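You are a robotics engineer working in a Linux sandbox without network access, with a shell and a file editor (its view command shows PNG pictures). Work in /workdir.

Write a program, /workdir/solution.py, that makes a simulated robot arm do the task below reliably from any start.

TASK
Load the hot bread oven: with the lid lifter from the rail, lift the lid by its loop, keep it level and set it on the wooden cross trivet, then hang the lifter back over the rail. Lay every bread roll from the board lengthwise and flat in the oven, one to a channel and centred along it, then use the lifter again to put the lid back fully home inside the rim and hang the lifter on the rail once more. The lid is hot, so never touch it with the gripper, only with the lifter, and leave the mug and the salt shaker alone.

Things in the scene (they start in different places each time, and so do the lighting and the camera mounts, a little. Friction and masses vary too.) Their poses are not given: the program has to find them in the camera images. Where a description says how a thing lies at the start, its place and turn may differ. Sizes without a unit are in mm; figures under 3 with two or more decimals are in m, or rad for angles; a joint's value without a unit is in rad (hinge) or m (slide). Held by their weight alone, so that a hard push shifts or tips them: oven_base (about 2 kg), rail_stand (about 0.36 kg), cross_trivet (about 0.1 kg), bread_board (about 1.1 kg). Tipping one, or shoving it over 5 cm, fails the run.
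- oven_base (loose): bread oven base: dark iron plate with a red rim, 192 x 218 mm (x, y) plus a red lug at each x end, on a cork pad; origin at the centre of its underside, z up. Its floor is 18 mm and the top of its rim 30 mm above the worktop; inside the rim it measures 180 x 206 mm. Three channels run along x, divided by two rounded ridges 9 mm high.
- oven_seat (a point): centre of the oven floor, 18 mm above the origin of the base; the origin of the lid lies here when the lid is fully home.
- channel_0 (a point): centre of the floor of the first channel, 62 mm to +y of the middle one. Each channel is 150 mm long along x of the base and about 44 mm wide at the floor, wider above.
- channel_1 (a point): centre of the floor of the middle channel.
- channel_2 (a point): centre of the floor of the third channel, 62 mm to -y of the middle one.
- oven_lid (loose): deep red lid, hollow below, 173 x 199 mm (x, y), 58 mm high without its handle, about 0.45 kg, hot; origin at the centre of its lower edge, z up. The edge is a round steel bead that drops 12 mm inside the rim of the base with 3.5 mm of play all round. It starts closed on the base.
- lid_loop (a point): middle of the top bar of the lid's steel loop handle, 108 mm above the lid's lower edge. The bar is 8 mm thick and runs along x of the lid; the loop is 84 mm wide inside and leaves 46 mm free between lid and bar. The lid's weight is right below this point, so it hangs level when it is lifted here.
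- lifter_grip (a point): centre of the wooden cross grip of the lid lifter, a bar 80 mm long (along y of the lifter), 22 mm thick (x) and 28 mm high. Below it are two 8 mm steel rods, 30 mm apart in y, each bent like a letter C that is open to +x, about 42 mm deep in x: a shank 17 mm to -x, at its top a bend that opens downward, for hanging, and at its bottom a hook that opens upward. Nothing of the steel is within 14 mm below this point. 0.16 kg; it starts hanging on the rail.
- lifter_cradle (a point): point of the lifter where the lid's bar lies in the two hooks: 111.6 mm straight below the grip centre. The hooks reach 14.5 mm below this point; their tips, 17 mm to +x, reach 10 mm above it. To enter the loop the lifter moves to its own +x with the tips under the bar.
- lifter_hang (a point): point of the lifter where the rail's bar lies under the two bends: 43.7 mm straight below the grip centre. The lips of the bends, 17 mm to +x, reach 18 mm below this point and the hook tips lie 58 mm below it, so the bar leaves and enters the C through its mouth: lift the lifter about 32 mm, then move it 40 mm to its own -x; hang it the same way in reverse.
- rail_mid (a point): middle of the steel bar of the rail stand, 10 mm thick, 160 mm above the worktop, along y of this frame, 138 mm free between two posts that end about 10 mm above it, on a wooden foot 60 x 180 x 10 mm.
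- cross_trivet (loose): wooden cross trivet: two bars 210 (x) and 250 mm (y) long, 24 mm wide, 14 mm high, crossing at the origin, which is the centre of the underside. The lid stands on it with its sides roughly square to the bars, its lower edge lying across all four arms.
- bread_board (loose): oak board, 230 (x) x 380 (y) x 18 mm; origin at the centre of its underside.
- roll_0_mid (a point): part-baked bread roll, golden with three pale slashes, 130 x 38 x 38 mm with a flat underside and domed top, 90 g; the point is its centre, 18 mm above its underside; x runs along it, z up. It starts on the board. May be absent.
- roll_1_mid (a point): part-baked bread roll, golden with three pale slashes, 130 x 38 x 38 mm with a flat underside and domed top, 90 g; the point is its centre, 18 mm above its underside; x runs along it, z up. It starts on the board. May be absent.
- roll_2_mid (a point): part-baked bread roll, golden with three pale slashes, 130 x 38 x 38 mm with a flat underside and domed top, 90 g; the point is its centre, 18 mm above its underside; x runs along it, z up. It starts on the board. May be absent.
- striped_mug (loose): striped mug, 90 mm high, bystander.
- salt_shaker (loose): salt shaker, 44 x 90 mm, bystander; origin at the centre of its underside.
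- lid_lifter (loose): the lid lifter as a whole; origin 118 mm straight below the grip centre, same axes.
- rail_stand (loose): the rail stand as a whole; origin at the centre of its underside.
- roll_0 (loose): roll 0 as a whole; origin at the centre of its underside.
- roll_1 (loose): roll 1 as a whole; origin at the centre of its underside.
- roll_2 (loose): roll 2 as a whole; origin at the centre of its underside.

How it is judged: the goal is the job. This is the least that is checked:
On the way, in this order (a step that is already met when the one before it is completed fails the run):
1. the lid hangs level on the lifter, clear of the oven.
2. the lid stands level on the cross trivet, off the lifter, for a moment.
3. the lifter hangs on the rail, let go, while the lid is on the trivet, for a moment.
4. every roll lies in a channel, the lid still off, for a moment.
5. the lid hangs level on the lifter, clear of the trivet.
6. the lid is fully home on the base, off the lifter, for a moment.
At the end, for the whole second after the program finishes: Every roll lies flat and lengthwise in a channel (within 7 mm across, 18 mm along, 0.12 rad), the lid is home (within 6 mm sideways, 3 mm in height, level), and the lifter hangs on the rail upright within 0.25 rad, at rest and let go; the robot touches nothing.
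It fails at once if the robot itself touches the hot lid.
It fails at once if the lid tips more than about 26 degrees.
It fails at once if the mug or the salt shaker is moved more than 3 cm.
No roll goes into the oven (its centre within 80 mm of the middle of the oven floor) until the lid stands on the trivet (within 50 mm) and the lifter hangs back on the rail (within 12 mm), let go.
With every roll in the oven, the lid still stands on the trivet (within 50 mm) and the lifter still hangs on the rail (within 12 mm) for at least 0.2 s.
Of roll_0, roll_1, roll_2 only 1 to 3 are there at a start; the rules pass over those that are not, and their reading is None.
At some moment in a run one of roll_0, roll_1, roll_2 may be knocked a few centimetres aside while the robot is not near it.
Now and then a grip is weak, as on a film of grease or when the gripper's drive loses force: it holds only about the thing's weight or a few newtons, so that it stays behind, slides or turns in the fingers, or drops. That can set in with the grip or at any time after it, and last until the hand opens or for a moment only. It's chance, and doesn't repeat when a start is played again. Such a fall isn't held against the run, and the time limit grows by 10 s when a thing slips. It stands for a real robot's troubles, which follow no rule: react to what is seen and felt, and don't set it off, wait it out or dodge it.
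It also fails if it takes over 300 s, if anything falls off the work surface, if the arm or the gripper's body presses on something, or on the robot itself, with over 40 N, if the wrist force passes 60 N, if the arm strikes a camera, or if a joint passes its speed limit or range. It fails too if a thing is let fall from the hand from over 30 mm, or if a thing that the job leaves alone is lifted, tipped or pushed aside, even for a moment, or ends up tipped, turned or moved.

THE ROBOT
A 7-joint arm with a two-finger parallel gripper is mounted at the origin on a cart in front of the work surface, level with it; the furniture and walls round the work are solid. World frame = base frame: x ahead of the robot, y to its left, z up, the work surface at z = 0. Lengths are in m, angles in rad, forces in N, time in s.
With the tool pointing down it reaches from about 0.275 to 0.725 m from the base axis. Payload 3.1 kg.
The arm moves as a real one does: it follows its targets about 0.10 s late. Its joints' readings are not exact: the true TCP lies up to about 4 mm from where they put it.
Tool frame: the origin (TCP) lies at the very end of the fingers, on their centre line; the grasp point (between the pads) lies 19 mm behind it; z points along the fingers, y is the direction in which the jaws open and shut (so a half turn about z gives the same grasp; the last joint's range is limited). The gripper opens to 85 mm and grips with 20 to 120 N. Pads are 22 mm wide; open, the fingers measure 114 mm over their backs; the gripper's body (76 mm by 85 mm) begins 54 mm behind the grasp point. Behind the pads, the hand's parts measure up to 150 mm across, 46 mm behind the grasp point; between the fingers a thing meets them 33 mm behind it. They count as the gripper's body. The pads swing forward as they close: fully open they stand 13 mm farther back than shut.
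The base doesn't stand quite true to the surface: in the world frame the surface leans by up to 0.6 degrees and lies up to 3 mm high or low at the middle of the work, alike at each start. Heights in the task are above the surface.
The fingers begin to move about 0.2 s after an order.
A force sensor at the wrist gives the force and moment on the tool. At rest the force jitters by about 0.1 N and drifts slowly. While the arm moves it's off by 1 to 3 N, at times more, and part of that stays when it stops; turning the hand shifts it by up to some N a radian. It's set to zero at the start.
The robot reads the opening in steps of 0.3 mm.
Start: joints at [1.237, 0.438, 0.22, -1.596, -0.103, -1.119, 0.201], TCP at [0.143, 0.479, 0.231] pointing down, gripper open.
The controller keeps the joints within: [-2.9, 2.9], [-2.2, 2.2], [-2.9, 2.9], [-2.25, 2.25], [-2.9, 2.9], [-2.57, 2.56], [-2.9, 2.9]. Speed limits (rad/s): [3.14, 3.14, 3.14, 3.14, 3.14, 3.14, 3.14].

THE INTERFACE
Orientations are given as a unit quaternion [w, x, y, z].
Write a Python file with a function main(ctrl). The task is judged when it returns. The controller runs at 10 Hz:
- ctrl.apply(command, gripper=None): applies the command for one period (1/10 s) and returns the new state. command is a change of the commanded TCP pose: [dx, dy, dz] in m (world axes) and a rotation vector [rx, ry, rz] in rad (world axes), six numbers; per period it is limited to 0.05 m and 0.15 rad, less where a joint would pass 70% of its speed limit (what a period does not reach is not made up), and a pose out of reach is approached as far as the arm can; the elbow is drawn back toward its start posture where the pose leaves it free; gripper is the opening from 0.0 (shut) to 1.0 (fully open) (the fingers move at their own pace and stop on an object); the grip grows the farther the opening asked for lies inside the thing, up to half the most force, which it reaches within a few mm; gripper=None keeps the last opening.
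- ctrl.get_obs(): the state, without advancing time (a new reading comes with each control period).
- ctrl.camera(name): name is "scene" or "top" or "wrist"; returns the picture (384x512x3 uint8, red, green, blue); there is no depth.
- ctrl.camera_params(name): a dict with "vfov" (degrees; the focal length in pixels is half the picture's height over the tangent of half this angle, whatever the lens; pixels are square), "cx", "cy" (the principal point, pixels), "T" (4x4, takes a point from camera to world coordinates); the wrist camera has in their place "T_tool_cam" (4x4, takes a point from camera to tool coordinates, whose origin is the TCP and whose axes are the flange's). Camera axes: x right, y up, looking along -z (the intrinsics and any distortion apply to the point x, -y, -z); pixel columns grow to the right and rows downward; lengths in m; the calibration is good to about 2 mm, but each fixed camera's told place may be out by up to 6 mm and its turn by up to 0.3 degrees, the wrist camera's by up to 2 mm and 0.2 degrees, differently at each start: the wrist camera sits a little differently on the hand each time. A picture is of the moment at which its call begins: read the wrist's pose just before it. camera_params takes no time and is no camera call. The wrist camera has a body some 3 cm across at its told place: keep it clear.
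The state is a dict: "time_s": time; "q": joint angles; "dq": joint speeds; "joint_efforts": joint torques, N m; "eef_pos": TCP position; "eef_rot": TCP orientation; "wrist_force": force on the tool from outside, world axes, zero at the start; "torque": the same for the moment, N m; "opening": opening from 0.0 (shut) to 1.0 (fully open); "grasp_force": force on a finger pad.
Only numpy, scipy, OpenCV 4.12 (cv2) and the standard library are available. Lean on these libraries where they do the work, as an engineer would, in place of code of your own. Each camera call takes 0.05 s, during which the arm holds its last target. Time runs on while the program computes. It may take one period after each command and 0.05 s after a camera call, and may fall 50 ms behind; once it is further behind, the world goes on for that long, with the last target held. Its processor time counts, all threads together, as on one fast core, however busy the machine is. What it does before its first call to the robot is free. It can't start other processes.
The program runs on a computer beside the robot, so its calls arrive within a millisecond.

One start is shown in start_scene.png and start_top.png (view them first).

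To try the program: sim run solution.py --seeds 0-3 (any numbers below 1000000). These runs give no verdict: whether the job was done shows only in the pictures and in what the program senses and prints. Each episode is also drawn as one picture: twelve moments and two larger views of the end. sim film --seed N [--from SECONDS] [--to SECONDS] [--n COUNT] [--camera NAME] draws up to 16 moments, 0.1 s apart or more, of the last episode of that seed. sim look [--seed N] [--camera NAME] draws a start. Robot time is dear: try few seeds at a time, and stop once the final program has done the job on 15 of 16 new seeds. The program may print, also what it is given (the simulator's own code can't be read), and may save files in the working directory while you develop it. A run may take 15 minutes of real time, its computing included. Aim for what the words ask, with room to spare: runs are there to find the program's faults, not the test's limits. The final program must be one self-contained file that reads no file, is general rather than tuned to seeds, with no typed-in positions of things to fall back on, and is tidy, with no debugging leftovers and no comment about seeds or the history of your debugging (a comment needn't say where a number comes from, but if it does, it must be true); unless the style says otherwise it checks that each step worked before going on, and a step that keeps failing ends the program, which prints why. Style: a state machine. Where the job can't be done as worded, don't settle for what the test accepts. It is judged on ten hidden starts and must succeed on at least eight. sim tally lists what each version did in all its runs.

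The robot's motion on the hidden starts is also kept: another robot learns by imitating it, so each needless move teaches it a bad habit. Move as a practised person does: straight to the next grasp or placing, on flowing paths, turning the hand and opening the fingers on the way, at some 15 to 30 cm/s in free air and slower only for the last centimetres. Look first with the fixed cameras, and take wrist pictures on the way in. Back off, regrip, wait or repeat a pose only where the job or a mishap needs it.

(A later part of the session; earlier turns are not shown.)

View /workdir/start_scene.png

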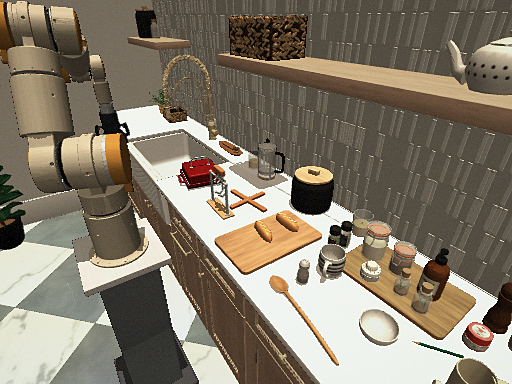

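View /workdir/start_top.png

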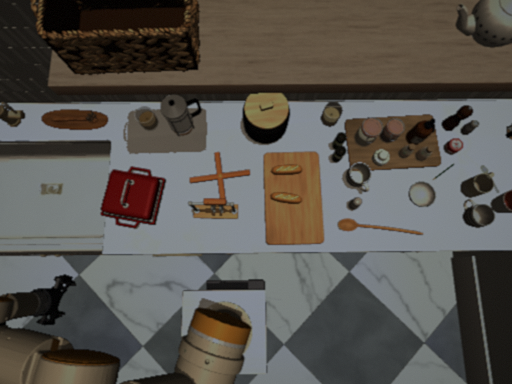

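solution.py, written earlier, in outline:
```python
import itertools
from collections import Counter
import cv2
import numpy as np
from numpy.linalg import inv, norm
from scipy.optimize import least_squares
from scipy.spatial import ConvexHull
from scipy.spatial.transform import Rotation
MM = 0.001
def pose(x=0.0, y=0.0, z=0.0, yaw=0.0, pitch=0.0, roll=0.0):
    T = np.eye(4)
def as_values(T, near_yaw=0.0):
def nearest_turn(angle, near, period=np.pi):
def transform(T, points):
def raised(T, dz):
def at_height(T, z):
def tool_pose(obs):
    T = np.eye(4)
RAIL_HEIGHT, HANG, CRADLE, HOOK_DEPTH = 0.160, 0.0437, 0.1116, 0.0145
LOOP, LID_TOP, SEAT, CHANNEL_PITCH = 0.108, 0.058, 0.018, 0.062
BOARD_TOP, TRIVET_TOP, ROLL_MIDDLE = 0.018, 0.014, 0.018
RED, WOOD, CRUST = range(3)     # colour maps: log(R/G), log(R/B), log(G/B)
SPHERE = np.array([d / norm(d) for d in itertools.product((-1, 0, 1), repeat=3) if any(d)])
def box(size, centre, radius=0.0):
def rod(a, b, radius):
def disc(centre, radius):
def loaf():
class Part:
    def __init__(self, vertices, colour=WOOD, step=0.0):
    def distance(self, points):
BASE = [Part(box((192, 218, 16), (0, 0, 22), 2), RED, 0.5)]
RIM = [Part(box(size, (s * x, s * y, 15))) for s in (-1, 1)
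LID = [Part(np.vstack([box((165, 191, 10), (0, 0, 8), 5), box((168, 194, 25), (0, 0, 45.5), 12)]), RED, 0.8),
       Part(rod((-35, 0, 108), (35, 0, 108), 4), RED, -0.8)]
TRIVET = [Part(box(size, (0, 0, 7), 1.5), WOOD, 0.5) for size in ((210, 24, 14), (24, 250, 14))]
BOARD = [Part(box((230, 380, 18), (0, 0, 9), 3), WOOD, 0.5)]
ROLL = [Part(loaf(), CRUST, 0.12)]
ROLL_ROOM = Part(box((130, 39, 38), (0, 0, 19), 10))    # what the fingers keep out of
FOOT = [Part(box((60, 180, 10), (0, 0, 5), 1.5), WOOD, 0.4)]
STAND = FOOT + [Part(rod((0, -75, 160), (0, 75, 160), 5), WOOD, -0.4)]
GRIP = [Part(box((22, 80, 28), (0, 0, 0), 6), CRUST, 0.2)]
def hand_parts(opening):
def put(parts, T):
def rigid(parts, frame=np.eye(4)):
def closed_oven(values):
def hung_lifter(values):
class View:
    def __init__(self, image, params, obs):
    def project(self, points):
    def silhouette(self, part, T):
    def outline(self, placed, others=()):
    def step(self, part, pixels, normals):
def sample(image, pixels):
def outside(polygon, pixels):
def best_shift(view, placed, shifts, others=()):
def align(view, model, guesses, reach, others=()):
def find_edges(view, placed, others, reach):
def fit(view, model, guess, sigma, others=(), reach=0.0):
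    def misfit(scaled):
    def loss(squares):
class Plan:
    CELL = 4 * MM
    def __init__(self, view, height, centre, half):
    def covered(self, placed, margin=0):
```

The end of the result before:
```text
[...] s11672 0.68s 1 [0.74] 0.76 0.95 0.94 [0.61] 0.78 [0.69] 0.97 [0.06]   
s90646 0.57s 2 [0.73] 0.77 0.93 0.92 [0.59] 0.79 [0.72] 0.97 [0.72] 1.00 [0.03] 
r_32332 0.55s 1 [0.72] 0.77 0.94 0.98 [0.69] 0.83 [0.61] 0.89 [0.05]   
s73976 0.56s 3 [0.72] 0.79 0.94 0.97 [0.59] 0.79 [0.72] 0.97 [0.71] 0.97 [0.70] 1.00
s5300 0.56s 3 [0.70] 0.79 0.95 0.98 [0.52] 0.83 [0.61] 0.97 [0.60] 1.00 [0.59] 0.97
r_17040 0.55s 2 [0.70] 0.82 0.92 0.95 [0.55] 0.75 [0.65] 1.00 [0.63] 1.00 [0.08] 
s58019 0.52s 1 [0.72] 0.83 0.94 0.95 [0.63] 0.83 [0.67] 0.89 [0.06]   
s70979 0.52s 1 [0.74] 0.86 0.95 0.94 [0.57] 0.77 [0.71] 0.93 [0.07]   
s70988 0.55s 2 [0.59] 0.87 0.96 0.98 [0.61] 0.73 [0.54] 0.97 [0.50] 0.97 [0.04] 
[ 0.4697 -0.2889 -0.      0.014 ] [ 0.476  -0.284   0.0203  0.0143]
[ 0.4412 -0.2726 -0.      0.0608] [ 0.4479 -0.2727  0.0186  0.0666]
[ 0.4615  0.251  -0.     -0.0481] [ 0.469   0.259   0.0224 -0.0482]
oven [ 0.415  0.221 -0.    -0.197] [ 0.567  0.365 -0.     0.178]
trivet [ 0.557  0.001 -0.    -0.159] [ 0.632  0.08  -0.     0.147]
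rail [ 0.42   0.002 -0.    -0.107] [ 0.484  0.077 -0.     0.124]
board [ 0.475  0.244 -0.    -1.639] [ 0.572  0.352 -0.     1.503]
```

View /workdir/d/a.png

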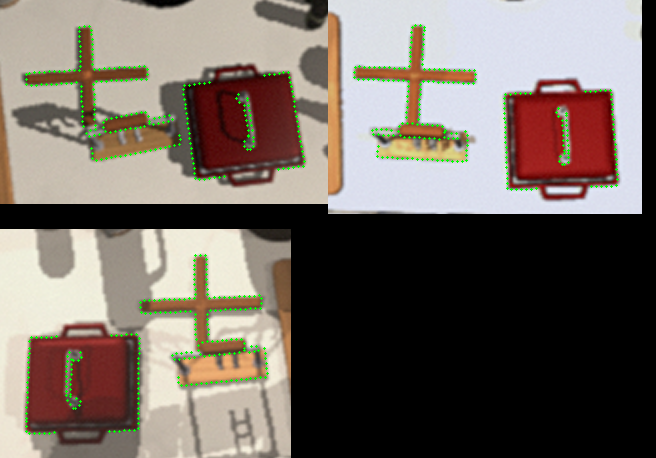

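```bash
cd /workdir && cat > inject.py <<'EOF'
"""dev harness: fault injection"""
import sys,json; sys.path.insert(0,'/workdir')
import numpy as np
import solution as S, dev, rec
PLANS=json.load(open('/workdir/plans.json'))
def main(c):
    key='%05d'%(int(abs(c.camera_params('top')['T'][0][3])*1e7)%100000); plan=PLANS[key]
    st=dict(name='',visit={},tick=0,fault=None,left=0,job=None)
    def wrap(name):
        f=getattr(S.Job,name)
        def g(s):
            st['name']=name; st['visit'][name]=st['visit'].get(name,0)+1; st['tick']=0; st['job']=s
            for nm,v,t,kind,arg in plan:
                if (nm,v)==(name,st['visit'][name]):
                    if kind=='aim': s.seat_error=-np.array(arg); print('  [aim off]',arg)
                    if kind=='hold': s.hold=S.pose(*arg)@s.hold; print('  [hold off]',arg)
            return f(s)
        g.__name__=name; setattr(S.Job,name,g)
    for n in 'reach_lifter take_lifter reach_loop lift_lid carry_lid set_lid hang_lifter pick_roll place_roll regrip_lifter find_roll retake_lifter put_back_roll'.split(): wrap(n)
    a0=rec.Rec.apply
    def apply(s,cmd,gripper=None):
        st['tick']+=1
        for nm,v,t,kind,arg in plan:
            if (nm,v,t)==(st['name'],st['visit'].get(nm),st['tick']) and kind in('fake','grease','drop'):
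                st['fault']=kind; st['op']=s.last['opening']+arg[0]/85; st['g0']=gripper; st['left']=arg[1]; print('  [%s at %.1f]'%(kind,s.last['time_s']),s.last['eef_pos'].round(3))
        if st['fault'] and (gripper>st['g0']+.05 or st['left']==0): st['fault']=None
        st['left']-=1
        o=a0(s,cmd,st['op'] if st['fault'] in('grease','drop') else gripper)
        if st['fault']: o=dict(o,grasp_force=5.0 if st['fault']=='fake' else 60.)
        return o
    rec.Rec.apply=apply
    dev.main(c)
EOF
cat > plans.json <<'EOF'
{"98446":[["lift_lid",1,12,"fake",[0,999]],["place_roll",1,0,"hold",[0,0.007,0]],["set_lid",2,0,"aim",[0,0.006,0,0]]],
 "41125":[["lift_lid",1,7,"grease",[-0.12,999]],["place_roll",1,3,"drop",[3,4]],["set_lid",2,0,"aim",[-0.006,0,0,0]]],
 "96830":[["place_roll",1,20,"drop",[3,4]],["set_lid",2,0,"aim",[0.005,-0.005,0,0.02]]],
 "25981":[["lift_lid",1,7,"grease",[-0.3,999]],["place_roll",2,13,"drop",[3,4]]]}
EOF
sim run inject.py --seeds 21,23,26,25 | grep -v drawn
```

```text
seed 21: ran (65.33 s, 0.68 s of it while the program computed)
  peaks (forces smoothed over 0.04 s; joint_speed as a share of its limit): {'wrist_N': 13.18, 'joint_speed': 0.55}
  printed:
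      [fake at 9.3] [0.562 0.315 0.201]
    9.5 s, lift_lid: the grip went weak
    11.9 s: the lifter has slid 5 mm in the fingers
      [hold off] [0, 0.007, 0]
    30.4 s, place_roll: the roll does not lie well in its channel
      [aim off] [0, 0.006, 0, 0]
    Done: the oven is loaded and closed, and the lifter is on the rail.
    saved r_98446
seed 23: ran (66.72 s, 0.62 s of it while the program computed)
  peaks (forces smoothed over 0.04 s; joint_speed as a share of its limit): {'wrist_N': 11.0, 'joint_speed': 0.57}
  printed:
      [grease at 8.9] [0.472 0.247 0.192]
      [drop at 22.5] [ 0.508 -0.262  0.055]
    23.2 s, place_roll: the load slipped out of the fingers
    39.7 s: a roll has moved 69 mm
      [aim off] [-0.006, 0, 0, 0]
    Done: the oven is loaded and closed, and the lifter is on the rail.
    saved r_41125
seed 26: ran (28.48 s, 0.63 s of it while the program computed)
  peaks (forces smoothed over 0.04 s; joint_speed as a share of its limit): {'wrist_N': 10.51, 'joint_speed': 0.55}
  printed:
      [drop at 24.1] [0.528 0.053 0.273]
    24.8 s, place_roll: the load slipped out of the fingers
    27.0 s, pick_roll: the roll lies where the hand cannot safely get at it
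    Stopped: pick_roll cannot be completed, as the roll lies where the hand cannot safely get at it.
    saved r_96830
seed 25: ran (60.65 s, 0.65 s of it while the program computed)
  peaks (forces smoothed over 0.04 s; joint_speed as a share of its limit): {'wrist_N': 18.69, 'joint_speed': 0.58}
  printed:
      [grease at 9.2] [0.467 0.23  0.193]
      [drop at 33.3] [ 0.413 -0.141  0.256]
    34.0 s, place_roll: the load slipped out of the fingers
    Done: the oven is loaded and closed, and the lifter is on the rail.
    saved r_25981
4 run
```

```bash
cd /workdir && python3 audit.py 98446 41125 25981; cp d/a.png d/b.png; python3 show.py r_98446 l 9 14 | cut -c1-110;  python3 show.py r_41125 l 8.8 11 | cut -c1-110; python3 show.py r_25981 l 9.1 11 | cut -c1-110; python3 show.py r_96830 f 24 30;  python3 show.py r_96830 p 24 30; cp d/a.png d/c.png; python3 show.py r_25981 p 33 44
```

View /workdir/d/b.png

View /workdir/d/c.png

View /workdir/d/a.png

```text
98446 locate4 999 | locate6 8 | survey4 88 | hung_lifter6 779788 | hung_lifter1 099999 | reach_lifter4 9 | track_lifter6 999999999999999998 | lid4 9999 | standing_lid6 9999 | sling6 9999 | rolls4 99 | roll4 999880889 | place_roll5 089 | place_roll4 959999
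    lid home err [-0.2  1.3  0.5  4.   7.  -0.8]  trivet err [-0.1 -0.1  0.1] rolls [ 0.5  2.3  2.6 22.7] [-1.6  0.8  8.   4. ] [-1.2 -1.4  2.8  0.2]
    lift 204:-1.8 209:-1.2 213:-1.3 214:-1.7  down 239:-6.7 234:-6.1 231:-5.9 227:-6.0 223:-3.6 218:-2.4 215:-1.2
    peaks [('30.0', 16, 'place_roll')]
41125 locate4 999 | locate6 7 | survey4 99 | hung_lifter6 778788 | hung_lifter1 289998 | reach_lifter4 9 | track_lifter6 8999999689999997 | lid4 9999 | standing_lid6 999 | sling6 9999 | rolls4 999 | roll4 9899989099 | place_roll5 89 | place_roll4 9999
    lid home err [ -0.6  -1.4   0.2 -12.2   9.7   1.3]  trivet err [-0.5 -0.7  0.1] rolls [-2.3  0.9  2.9  5.3] [-0.8 -1.   2.9 -2. ]
    lift 206:-2.0 213:-2.4 221:-7.8 229:-6.4  down 243:-6.8 239:-6.5 235:-4.9 231:-4.3 226:-5.5 222:-1.2 218:-1.2
    peaks []
25981 locate4 899 | locate6 7 | survey4 99 | hung_lifter6 778888 | hung_lifter1 078988 | reach_lifter4 9 | track_lifter6 8999999999999999 | lid4 9999 | standing_lid6 999 | sling6 9999 | rolls4 99 | roll4 98999999 | place_roll5 99 | place_roll4 9999
    lid home err [ 0.3 -0.7  0.5  1.3  5.7 -1. ]  trivet err [-0.3 -0.2  0.6] rolls [-2.   0.2  2.2  1.9] [-1.7 -0.   1.9 -9.5]
    lift 207:-2.4 214:-1.7 222:-5.9 229:-5.8  down 242:-5.4 238:-5.3 234:-5.6 230:-5.3 226:-5.4 222:-0.9 218:-1.5
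    peaks [('31.8', 11, 'pick_roll'), ('37.8', 16, 'pick_roll')]
 9.02 [ 560.6  302.9  193.  -154.6 -101.8    1.6] [ 0.4  0.1 -1.8] [0.02 0.1  0.02] 21.4 33.4
 9.12 [ 561.2  308.1  194.5 -154.8 -100.9    0.8] [ 0.4 -0.2 -2.2] [0.03 0.12 0.01] 21.4 33.4
 9.22 [ 561.8  311.8  197.5 -155.3 -100.6    0.1] [ 0.5  0.8 -1.8] [ 0.02  0.12 -0.  ] 21.4 33.4
 9.32 [ 561.8  315.   201.1 -154.4  -99.8   -0.8] [ 0.3  0.  -1.2] [0.03 0.1  0.02] 21.4 33.4
   -> move_lifter 744 [ 0.5632  0.3159  0.2554 -0.1619 -0.1     0.    ]
 9.47 [ 560.4  317.8  204.  -151.7  -95.9   -3.3] [ 0.5 -0.  -1.8] [0.06 0.09 0.01] 21.4 33.4
 9.57 [ 560.7  317.8  209.4 -152.6  -97.    -2.9] [ 0.4 -0.  -1.2] [ 0.02  0.12 -0.01] 21.4 33.4
   -> regrip_lifter 829 [ 0.5631  0.3159  0.1946 -0.1619 -0.1     0.    ]
   -> regrip_lifter 829 [ 0.5631  0.3159  0.1826 -0.1619 -0.1     0.    ]
 9.72 [ 563.3  316.6  213.  -157.1 -101.7    1.3] [ 0.1 -0.1 -1.3] [ 0.    0.12 -0.01] 21.4 33.4
 9.82 [ 564.6  315.8  213.8 -159.9 -103.2    2.5] [ 0.3  0.  -1.7] [0.   0.1  0.02] 21.4 33.4
 9.92 [ 563.8  314.3  212.1 -161.2 -101.    -0.6] [ 0.3 -0.9 -1.5] [-0.03  0.16  0.  ] 21.4 33.4
10.02 [ 563.4  314.5  209.  -161.2 -101.4    0.4] [ 0.3 -0.2 -1.6] [ 0.02  0.13 -0.  ] 21.4 33.4
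10.12 [ 563.7  315.2  206.4 -161.3 -103.8    2.6] [ 0.1 -0.5 -1.1] [0.02 0.14 0.02] 21.4 33.4
10.22 [ 563.9  315.6  201.8 -161.6 -104.1    3. ] [ 0.2 -1.  -1.1] [ 0.02  0.12 -0.  ] 21.4 33.4
10.32 [ 563.1  315.4  195.1 -161.7 -100.7    0.7] [-0.1 -0.2 -1.7] [0.01 0.12 0.01] 21.4 33.4
10.42 [ 562.8  315.3  190.  -161.8  -98.7   -0.9] [ 0.3 -0.  -1.5] [ 0.03  0.13 -0.01] 21.4 33.4
10.52 [ 562.9  315.4  187.4 -161.9  -98.7   -0.9] [ 0.2 -0.7 -1.8] [0.02 0.12 0.02] 21.4 33.4
10.62 [ 563.1  315.6  185.9 -162.   -99.3   -0.4] [ 0.5 -0.  -1.4] [0.03 0.12 0.01] 21.4 33.4
10.72 [ 563.1  315.7  184.6 -161.9  -99.6   -0.2] [ 0.3 -0.1 -1.3] [0.03 0.12 0.  ] 21.4 33.4
10.82 [ 563.1  315.8  183.5 -161.9  -99.6   -0.2] [ 0.2 -0.3 -1.3] [0.03 0.12 0.01] 21.4 33.4
10.92 [ 563.2  315.8  183.  -161.8  -99.9   -0.2] [ 0.2 -0.2  0.5] [-0.02  0.11 -0.  ] 21.4 33.6
   -> regrip_lifter 831 [ 0.564   0.3147  0.19   -0.1618 -0.1     0.    ]
11.02 [ 563.2  315.8  182.4 -161.9  -99.7   -0.3] [-0.4 -0.1  0.1] [-0.01  0.11  0.01] 34.7 0.0
11.12 [ 563.2  315.9  182.1 -161.7  -99.2   -0.2] [ 0.1 -0.3  0.2] [0.02 0.09 0.  ] 35.9 0.0
11.22 [ 563.5  316.2  182.  -161.5  -99.     0.6] [ 0.2 -0.1  0.1] [ 0.01  0.09 -0.  ] 35.9 0.0
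11.32 [ 563.1  315.6  182.  -161.3  -97.2   -0.8] [ 0.4 -0.2 -0.8] [0.01 0.1  0.01] 35.9 0.0
11.42 [ 562.7  314.7  184.5 -161.3  -97.    -2.3] [-0.1 -0.   0.2] [0.01 0.08 0.01] 35.9 0.0
11.52 [ 562.7  314.1  187.7 -161.2  -98.2   -2.3] [-0.1  0.5 -0.2] [0.02 0.09 0.  ] 35.9 0.0
11.62 [ 563.   314.1  190.  -161.4  -99.5   -1.4] [-0.   0.3 -0.3] [0.01 0.09 0.  ] 35.9 0.0
11.72 [ 564.   314.6  191.4 -162.  -101.2    0.4] [0.2 0.1 0. ] [0.01 0.08 0.02] 35.9 0.0
11.82 [ 564.3  314.8  191.4 -162.2 -101.4    0.9] [ 0.3 -0.2 -0.1] [-0.01  0.09 -0.  ] 22.7 0.2
11.92 [ 564.7  315.   191.5 -162.4 -101.9    1.3] [-0.6 -0.4  3.2] [-0.04  0.13  0.01] 20.9 60.4
   -> move_lifter 744 [ 0.5638  0.3157  0.2027 -0.1619 -0.1    -0.    ]
12.07 [ 565.   315.2  191.6 -162.6 -102.     1.7] [-0.  -0.6  2.1] [-0.08  0.14 -0.01] 20.9 60.4
12.17 [ 565.   315.2  191.7 -162.6 -101.7    1.7] [ 0.7 -0.3 -0.1] [-0.   -0.03 -0.  ] 20.9 59.9
12.27 [ 564.   315.3  192.2 -162.1  -99.6    0.6] [ 0.   0.1 -1.9] [ 0.02  0.11 -0.01] 20.9 59.7
12.37 [ 563.2  314.8  193.8 -161.4  -98.7   -1.1] [ 0.1 -0.2 -1.6] [ 0.03  0.11 -0.  ] 20.9 59.7
   -> move_lifter 744 [ 0.5638  0.3158  0.2027 -0.1619 -0.1    -0.    ]
12.47 [ 562.8  314.7  195.9 -161.2  -98.3   -1.8] [ 0.3 -0.2 -1.8] [ 0.    0.13 -0.01] 20.9 59.7
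   -> move_lifter 744 [ 0.5638  0.3158  0.2367 -0.1619 -0.1    -0.    ]
12.57 [ 563.6  315.2  199.  -161.7  -99.9   -0.5] [ 0.6 -0.1 -1.5] [0.02 0.11 0.01] 20.9 59.7
12.67 [ 564.   315.6  201.9 -162.  -100.4    0.2] [-0.5 -0.  -1.6] [0.02 0.11 0.  ] 20.9 59.7
12.77 [ 564.   315.8  204.7 -162.  -100.5    0.3] [ 0.5  0.1 -1.4] [0.01 0.13 0.  ] 20.9 59.7
12.87 [ 564.   315.8  207.9 -162.3 -100.3    0.2] [ 0.3 -0.5 -1.6] [0.01 0.11 0.01] 20.9 59.7
12.97 [ 563.9  315.8  212.  -162.8 -100.1    0.1] [-0.  -0.5 -1.9] [0.01 0.12 0.  ] 20.9 59.7
   -> move_lifter 744 [ 0.5637  0.3157  0.2648 -0.1613 -0.1    -0.    ]
13.12 [ 564.3  316.   218.4 -163.9 -101.2    1.2] [ 0.2 -0.1 -1.8] [0.03 0.1  0.01] 20.9 59.7
13.22 [ 563.6  315.6  223.3 -163.   -99.2   -0.7] [-0.2 -0.8 -1.5] [-0.    0.14  0.  ] 20.9 59.7
13.32 [ 563.6  315.7  230.  -162.7  -99.    -0.3] [ 0.1  0.4 -7.2] [0.14 0.24 0.01] 20.9 60.7
13.42 [ 563.4  316.   236.8 -161.8  -98.8    0.1] [ 0.1  0.4 -7. ] [ 0.07  0.3  -0.01] 20.9 60.7
   -> move_lifter 744 [ 0.5637  0.3157  0.2788 -0.1613 -0.1    -0.    ]
13.57 [ 564.4  316.1  245.3 -161.6 -101.6    1.4] [ 1.2 -0.2 -6.8] [0.07 0.   0.  ] 20.9 60.7
13.67 [ 563.2  315.4  250.3 -161.1  -98.4   -1.4] [-0.8 -0.9 -7.2] [ 0.03  0.47 -0.01] 20.9 60.7
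   -> move_lifter 744 [ 0.5637  0.3157  0.296  -0.1614 -0.1    -0.0001]
13.82 [ 564.6  316.2  259.5 -161.2 -102.3    1.7] [ 1.2 -0.2 -6.8] [ 0.09 -0.06  0.03] 20.9 60.7
13.92 [ 563.3  315.3  264.6 -161.   -98.6   -1.4] [-0.  -0.8 -7.4] [0.02 0.47 0.  ] 20.9 60.6
   -> move_lid 851 [ 0.5856  0.007   0.2962  0.1517 -0.1     0.0079]
 8.89 [ 471.7  246.8  192.3 -147.8  -96.5   -4.1] [-0.7 -1.5 -2.4] [-0.05  0.22 -0.01] 21.1 58.6
   -> move_lifter 744 [ 0.4788  0.2754  0.2276 -0.1515 -0.1    -0.    ]
 8.99 [ 475.3  255.7  192.9 -147.7 -101.9    1.9] [ 0.9 -0.3 -1.5] [0.07 0.06 0.01] 21.1 58.6
 9.09 [ 476.6  262.4  194.2 -147.8 -101.7    1.7] [ 0.5 -0.8 -1.4] [ 0.03  0.11 -0.  ] 21.1 58.6
 9.19 [ 477.2  267.5  195.8 -148.2 -100.8    0.8] [-0.5 -0.3 -2. ] [0.02 0.12 0.  ] 21.1 58.6
 9.29 [ 477.8  271.1  198.7 -148.9 -100.3   -0.1] [-0.2 -0.8 -1.1] [0.03 0.11 0.02] 21.1 55.9
 9.39 [ 477.5  273.7  201.2 -148.4  -97.8   -2.6] [ 0.2 -0.9 -1.4] [0.02 0.11 0.01] 21.1 55.9
   -> move_lifter 744 [ 0.4792  0.2754  0.2569 -0.1537 -0.1    -0.    ]
 9.54 [ 476.8  276.4  206.1 -146.1  -96.3   -3.6] [-0.2 -0.4 -2. ] [0.04 0.1  0.01] 21.1 55.9
 9.64 [ 476.5  277.   213.2 -145.6  -97.2   -3. ] [-0.3 -0.6 -2.4] [0.05 0.14 0.01] 21.1 55.9
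 9.74 [ 477.3  276.3  221.3 -148.5  -98.7   -0.9] [-1.8  1.8 -7.8] [0.41 0.49 0.06] 21.1 55.5
 9.84 [ 478.1  275.6  228.8 -150.7  -99.6   -0.2] [-0.  -0.5 -6.4] [0.04 0.27 0.01] 21.1 55.3
   -> move_lifter 744 [ 0.4791  0.2755  0.2708 -0.1537 -0.1    -0.    ]
 9.99 [ 479.6  275.1  237.4 -152.8 -102.     1.6] [ 0.2  0.  -7.2] [0.05 0.03 0.  ] 21.1 55.3
10.09 [ 478.6  274.3  242.7 -153.4  -98.8   -1.2] [-0.3 -0.9 -7.2] [ 0.03  0.49 -0.  ] 21.1 55.3
   -> move_lifter 744 [ 0.4791  0.2755  0.2859 -0.1537 -0.1    -0.0001]
10.24 [ 480.2  275.2  251.8 -154.1 -102.8    2.1] [ 1.2 -0.2 -6.3] [ 0.08 -0.01  0.02] 21.1 55.4
10.34 [ 478.8  274.4  257.  -154.5  -99.1   -1. ] [-1.  -0.8 -7.7] [ 0.02  0.49 -0.01] 21.1 55.4
   -> move_lid 851 [ 0.5987  0.2335  0.2866 -0.0592 -0.1     0.008 ]
10.49 [ 480.4  275.4  266.  -154.8 -102.8    2.2] [ 0.1 -0.3 -6.6] [0.08 0.01 0.03] 21.1 55.4
10.59 [ 480.6  274.2  270.8 -153.2  -99.1   -0.5] [-1.8 -0.4 -6.5] [0.04 0.61 0.01] 21.1 55.4
10.69 [ 486.   273.4  277.1 -147.8 -101.3    1.7] [-1.  -0.3 -7.3] [0.09 0.26 0.03] 21.1 55.4
10.79 [ 495.3  270.5  284.9 -141.5 -106.4    5.8] [-1.7  0.5 -5.9] [0.05 0.47 0.02] 21.1 55.4
10.89 [ 507.9  266.   287.9 -132.3 -107.1    6.6] [-0.6 -0.4 -7.1] [0.05 0.29 0.02] 21.1 55.4
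10.99 [ 523.1  260.3  288.8 -119.9 -105.3    6.2] [-1.  -0.3 -6.5] [0.06 0.44 0.01] 21.1 55.4
   -> move_lid 851 [ 0.6145  0.0262  0.2866 -0.1264 -0.1     0.008 ]
 9.10 [468.3 224.9 195.8 -43.4 -99.2  -1.3] [ 0.8 -0.4 -1.9] [ 0.01  0.08 -0.01] 21.1 58.7
 9.20 [466.6 229.7 192.6 -43.  -95.6  -3.7] [-0.7 -0.9 -2.1] [-0.08  0.22 -0.02] 21.1 58.7
   -> move_lifter 744 [ 0.4709  0.2587  0.2279 -0.0463 -0.1    -0.    ]
 9.30 [ 469.   238.2  192.8  -42.8 -100.5    0.7] [ 0.1 -0.  -2.1] [ 0.01  0.11 -0.02] 21.1 58.7
 9.40 [ 470.2  245.6  194.3  -42.7 -101.9    1.9] [-0.1 -0.3 -1.2] [ 0.01  0.13 -0.01] 21.1 58.7
 9.50 [ 470.3  250.7  196.   -43.1 -100.9    1. ] [-0.1  0.5 -1.6] [ 0.01  0.11 -0.01] 21.1 58.7
 9.60 [ 470.4  254.3  198.8  -43.8 -100.    -0. ] [-0.1  0.2 -1.5] [ 0.01  0.1  -0.01] 21.1 58.7
 9.70 [470.  256.4 201.  -44.2 -96.6  -2.6] [-0.2  0.1 -1.3] [ 0.01  0.08 -0.01] 21.1 58.7
   -> move_lifter 744 [ 0.4711  0.2586  0.2579 -0.0482 -0.1    -0.    ]
 9.85 [469.7 258.8 206.7 -43.1 -96.4  -2.6] [ 0.   0.2 -2.4] [0.02 0.09 0.  ] 21.1 58.7
 9.95 [468.9 259.9 213.7 -41.2 -97.2  -2.5] [-0.4 -0.2 -1.7] [-0.01  0.13  0.  ] 21.1 58.7
10.05 [469.1 260.5 221.8 -41.8 -98.9  -0.3] [-1.4  1.4 -5.9] [0.24 0.41 0.03] 21.1 58.0
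10.15 [470.  259.6 229.3 -44.8 -99.9   0.3] [ 0.1  0.5 -5.8] [0.02 0.22 0.  ] 21.1 58.0
   -> move_lifter 744 [ 0.471   0.2586  0.2714 -0.0482 -0.1    -0.    ]
10.30 [ 471.5  258.6  237.8  -48.3 -102.1    1.4] [ 1.1  0.8 -6. ] [ 0.05 -0.01 -0.  ] 21.1 58.0
10.40 [470.6 257.5 243.2 -49.1 -98.8  -1.1] [-0.4 -0.2 -5.9] [-0.04  0.42 -0.  ] 21.1 58.1
   -> move_lifter 744 [ 0.4709  0.2587  0.287  -0.0482 -0.1    -0.    ]
10.55 [ 472.1  258.4  252.4  -49.1 -102.7    1.8] [ 0.7  0.3 -5.9] [0.08 0.   0.  ] 21.1 58.1
10.65 [470.8 257.4 257.8 -49.  -99.   -1. ] [-1.2 -0.6 -5.8] [-0.03  0.42 -0.03] 21.1 58.1
   -> move_lid 851 [ 0.611   0.1907  0.2882 -0.049  -0.1     0.0102]
10.80 [ 472.2  258.4  266.7  -48.4 -102.7    1.8] [ 0.   0.8 -4.9] [0.07 0.04 0.01] 21.1 58.1
10.90 [472.5 257.1 271.6 -47.5 -99.   -0.5] [-1.6 -0.1 -5.2] [-0.    0.53 -0.  ] 21.1 58.1
11.00 [ 478.   255.6  278.   -46.7 -101.5    1.6] [-0.7  0.5 -6.1] [0.1  0.21 0.  ] 21.1 58.1
 25.8 p16 see_roll:920 [0.5246 0.1363 0.0008 0.1849] d [  4.1  -0.9  -0.5 -76.9] 0.6
 27.0 p17 see_roll:920 [0.5278 0.1404 0.0088 0.1409] d [ 1.3  1.2  7.5 10. ] 0.73
```

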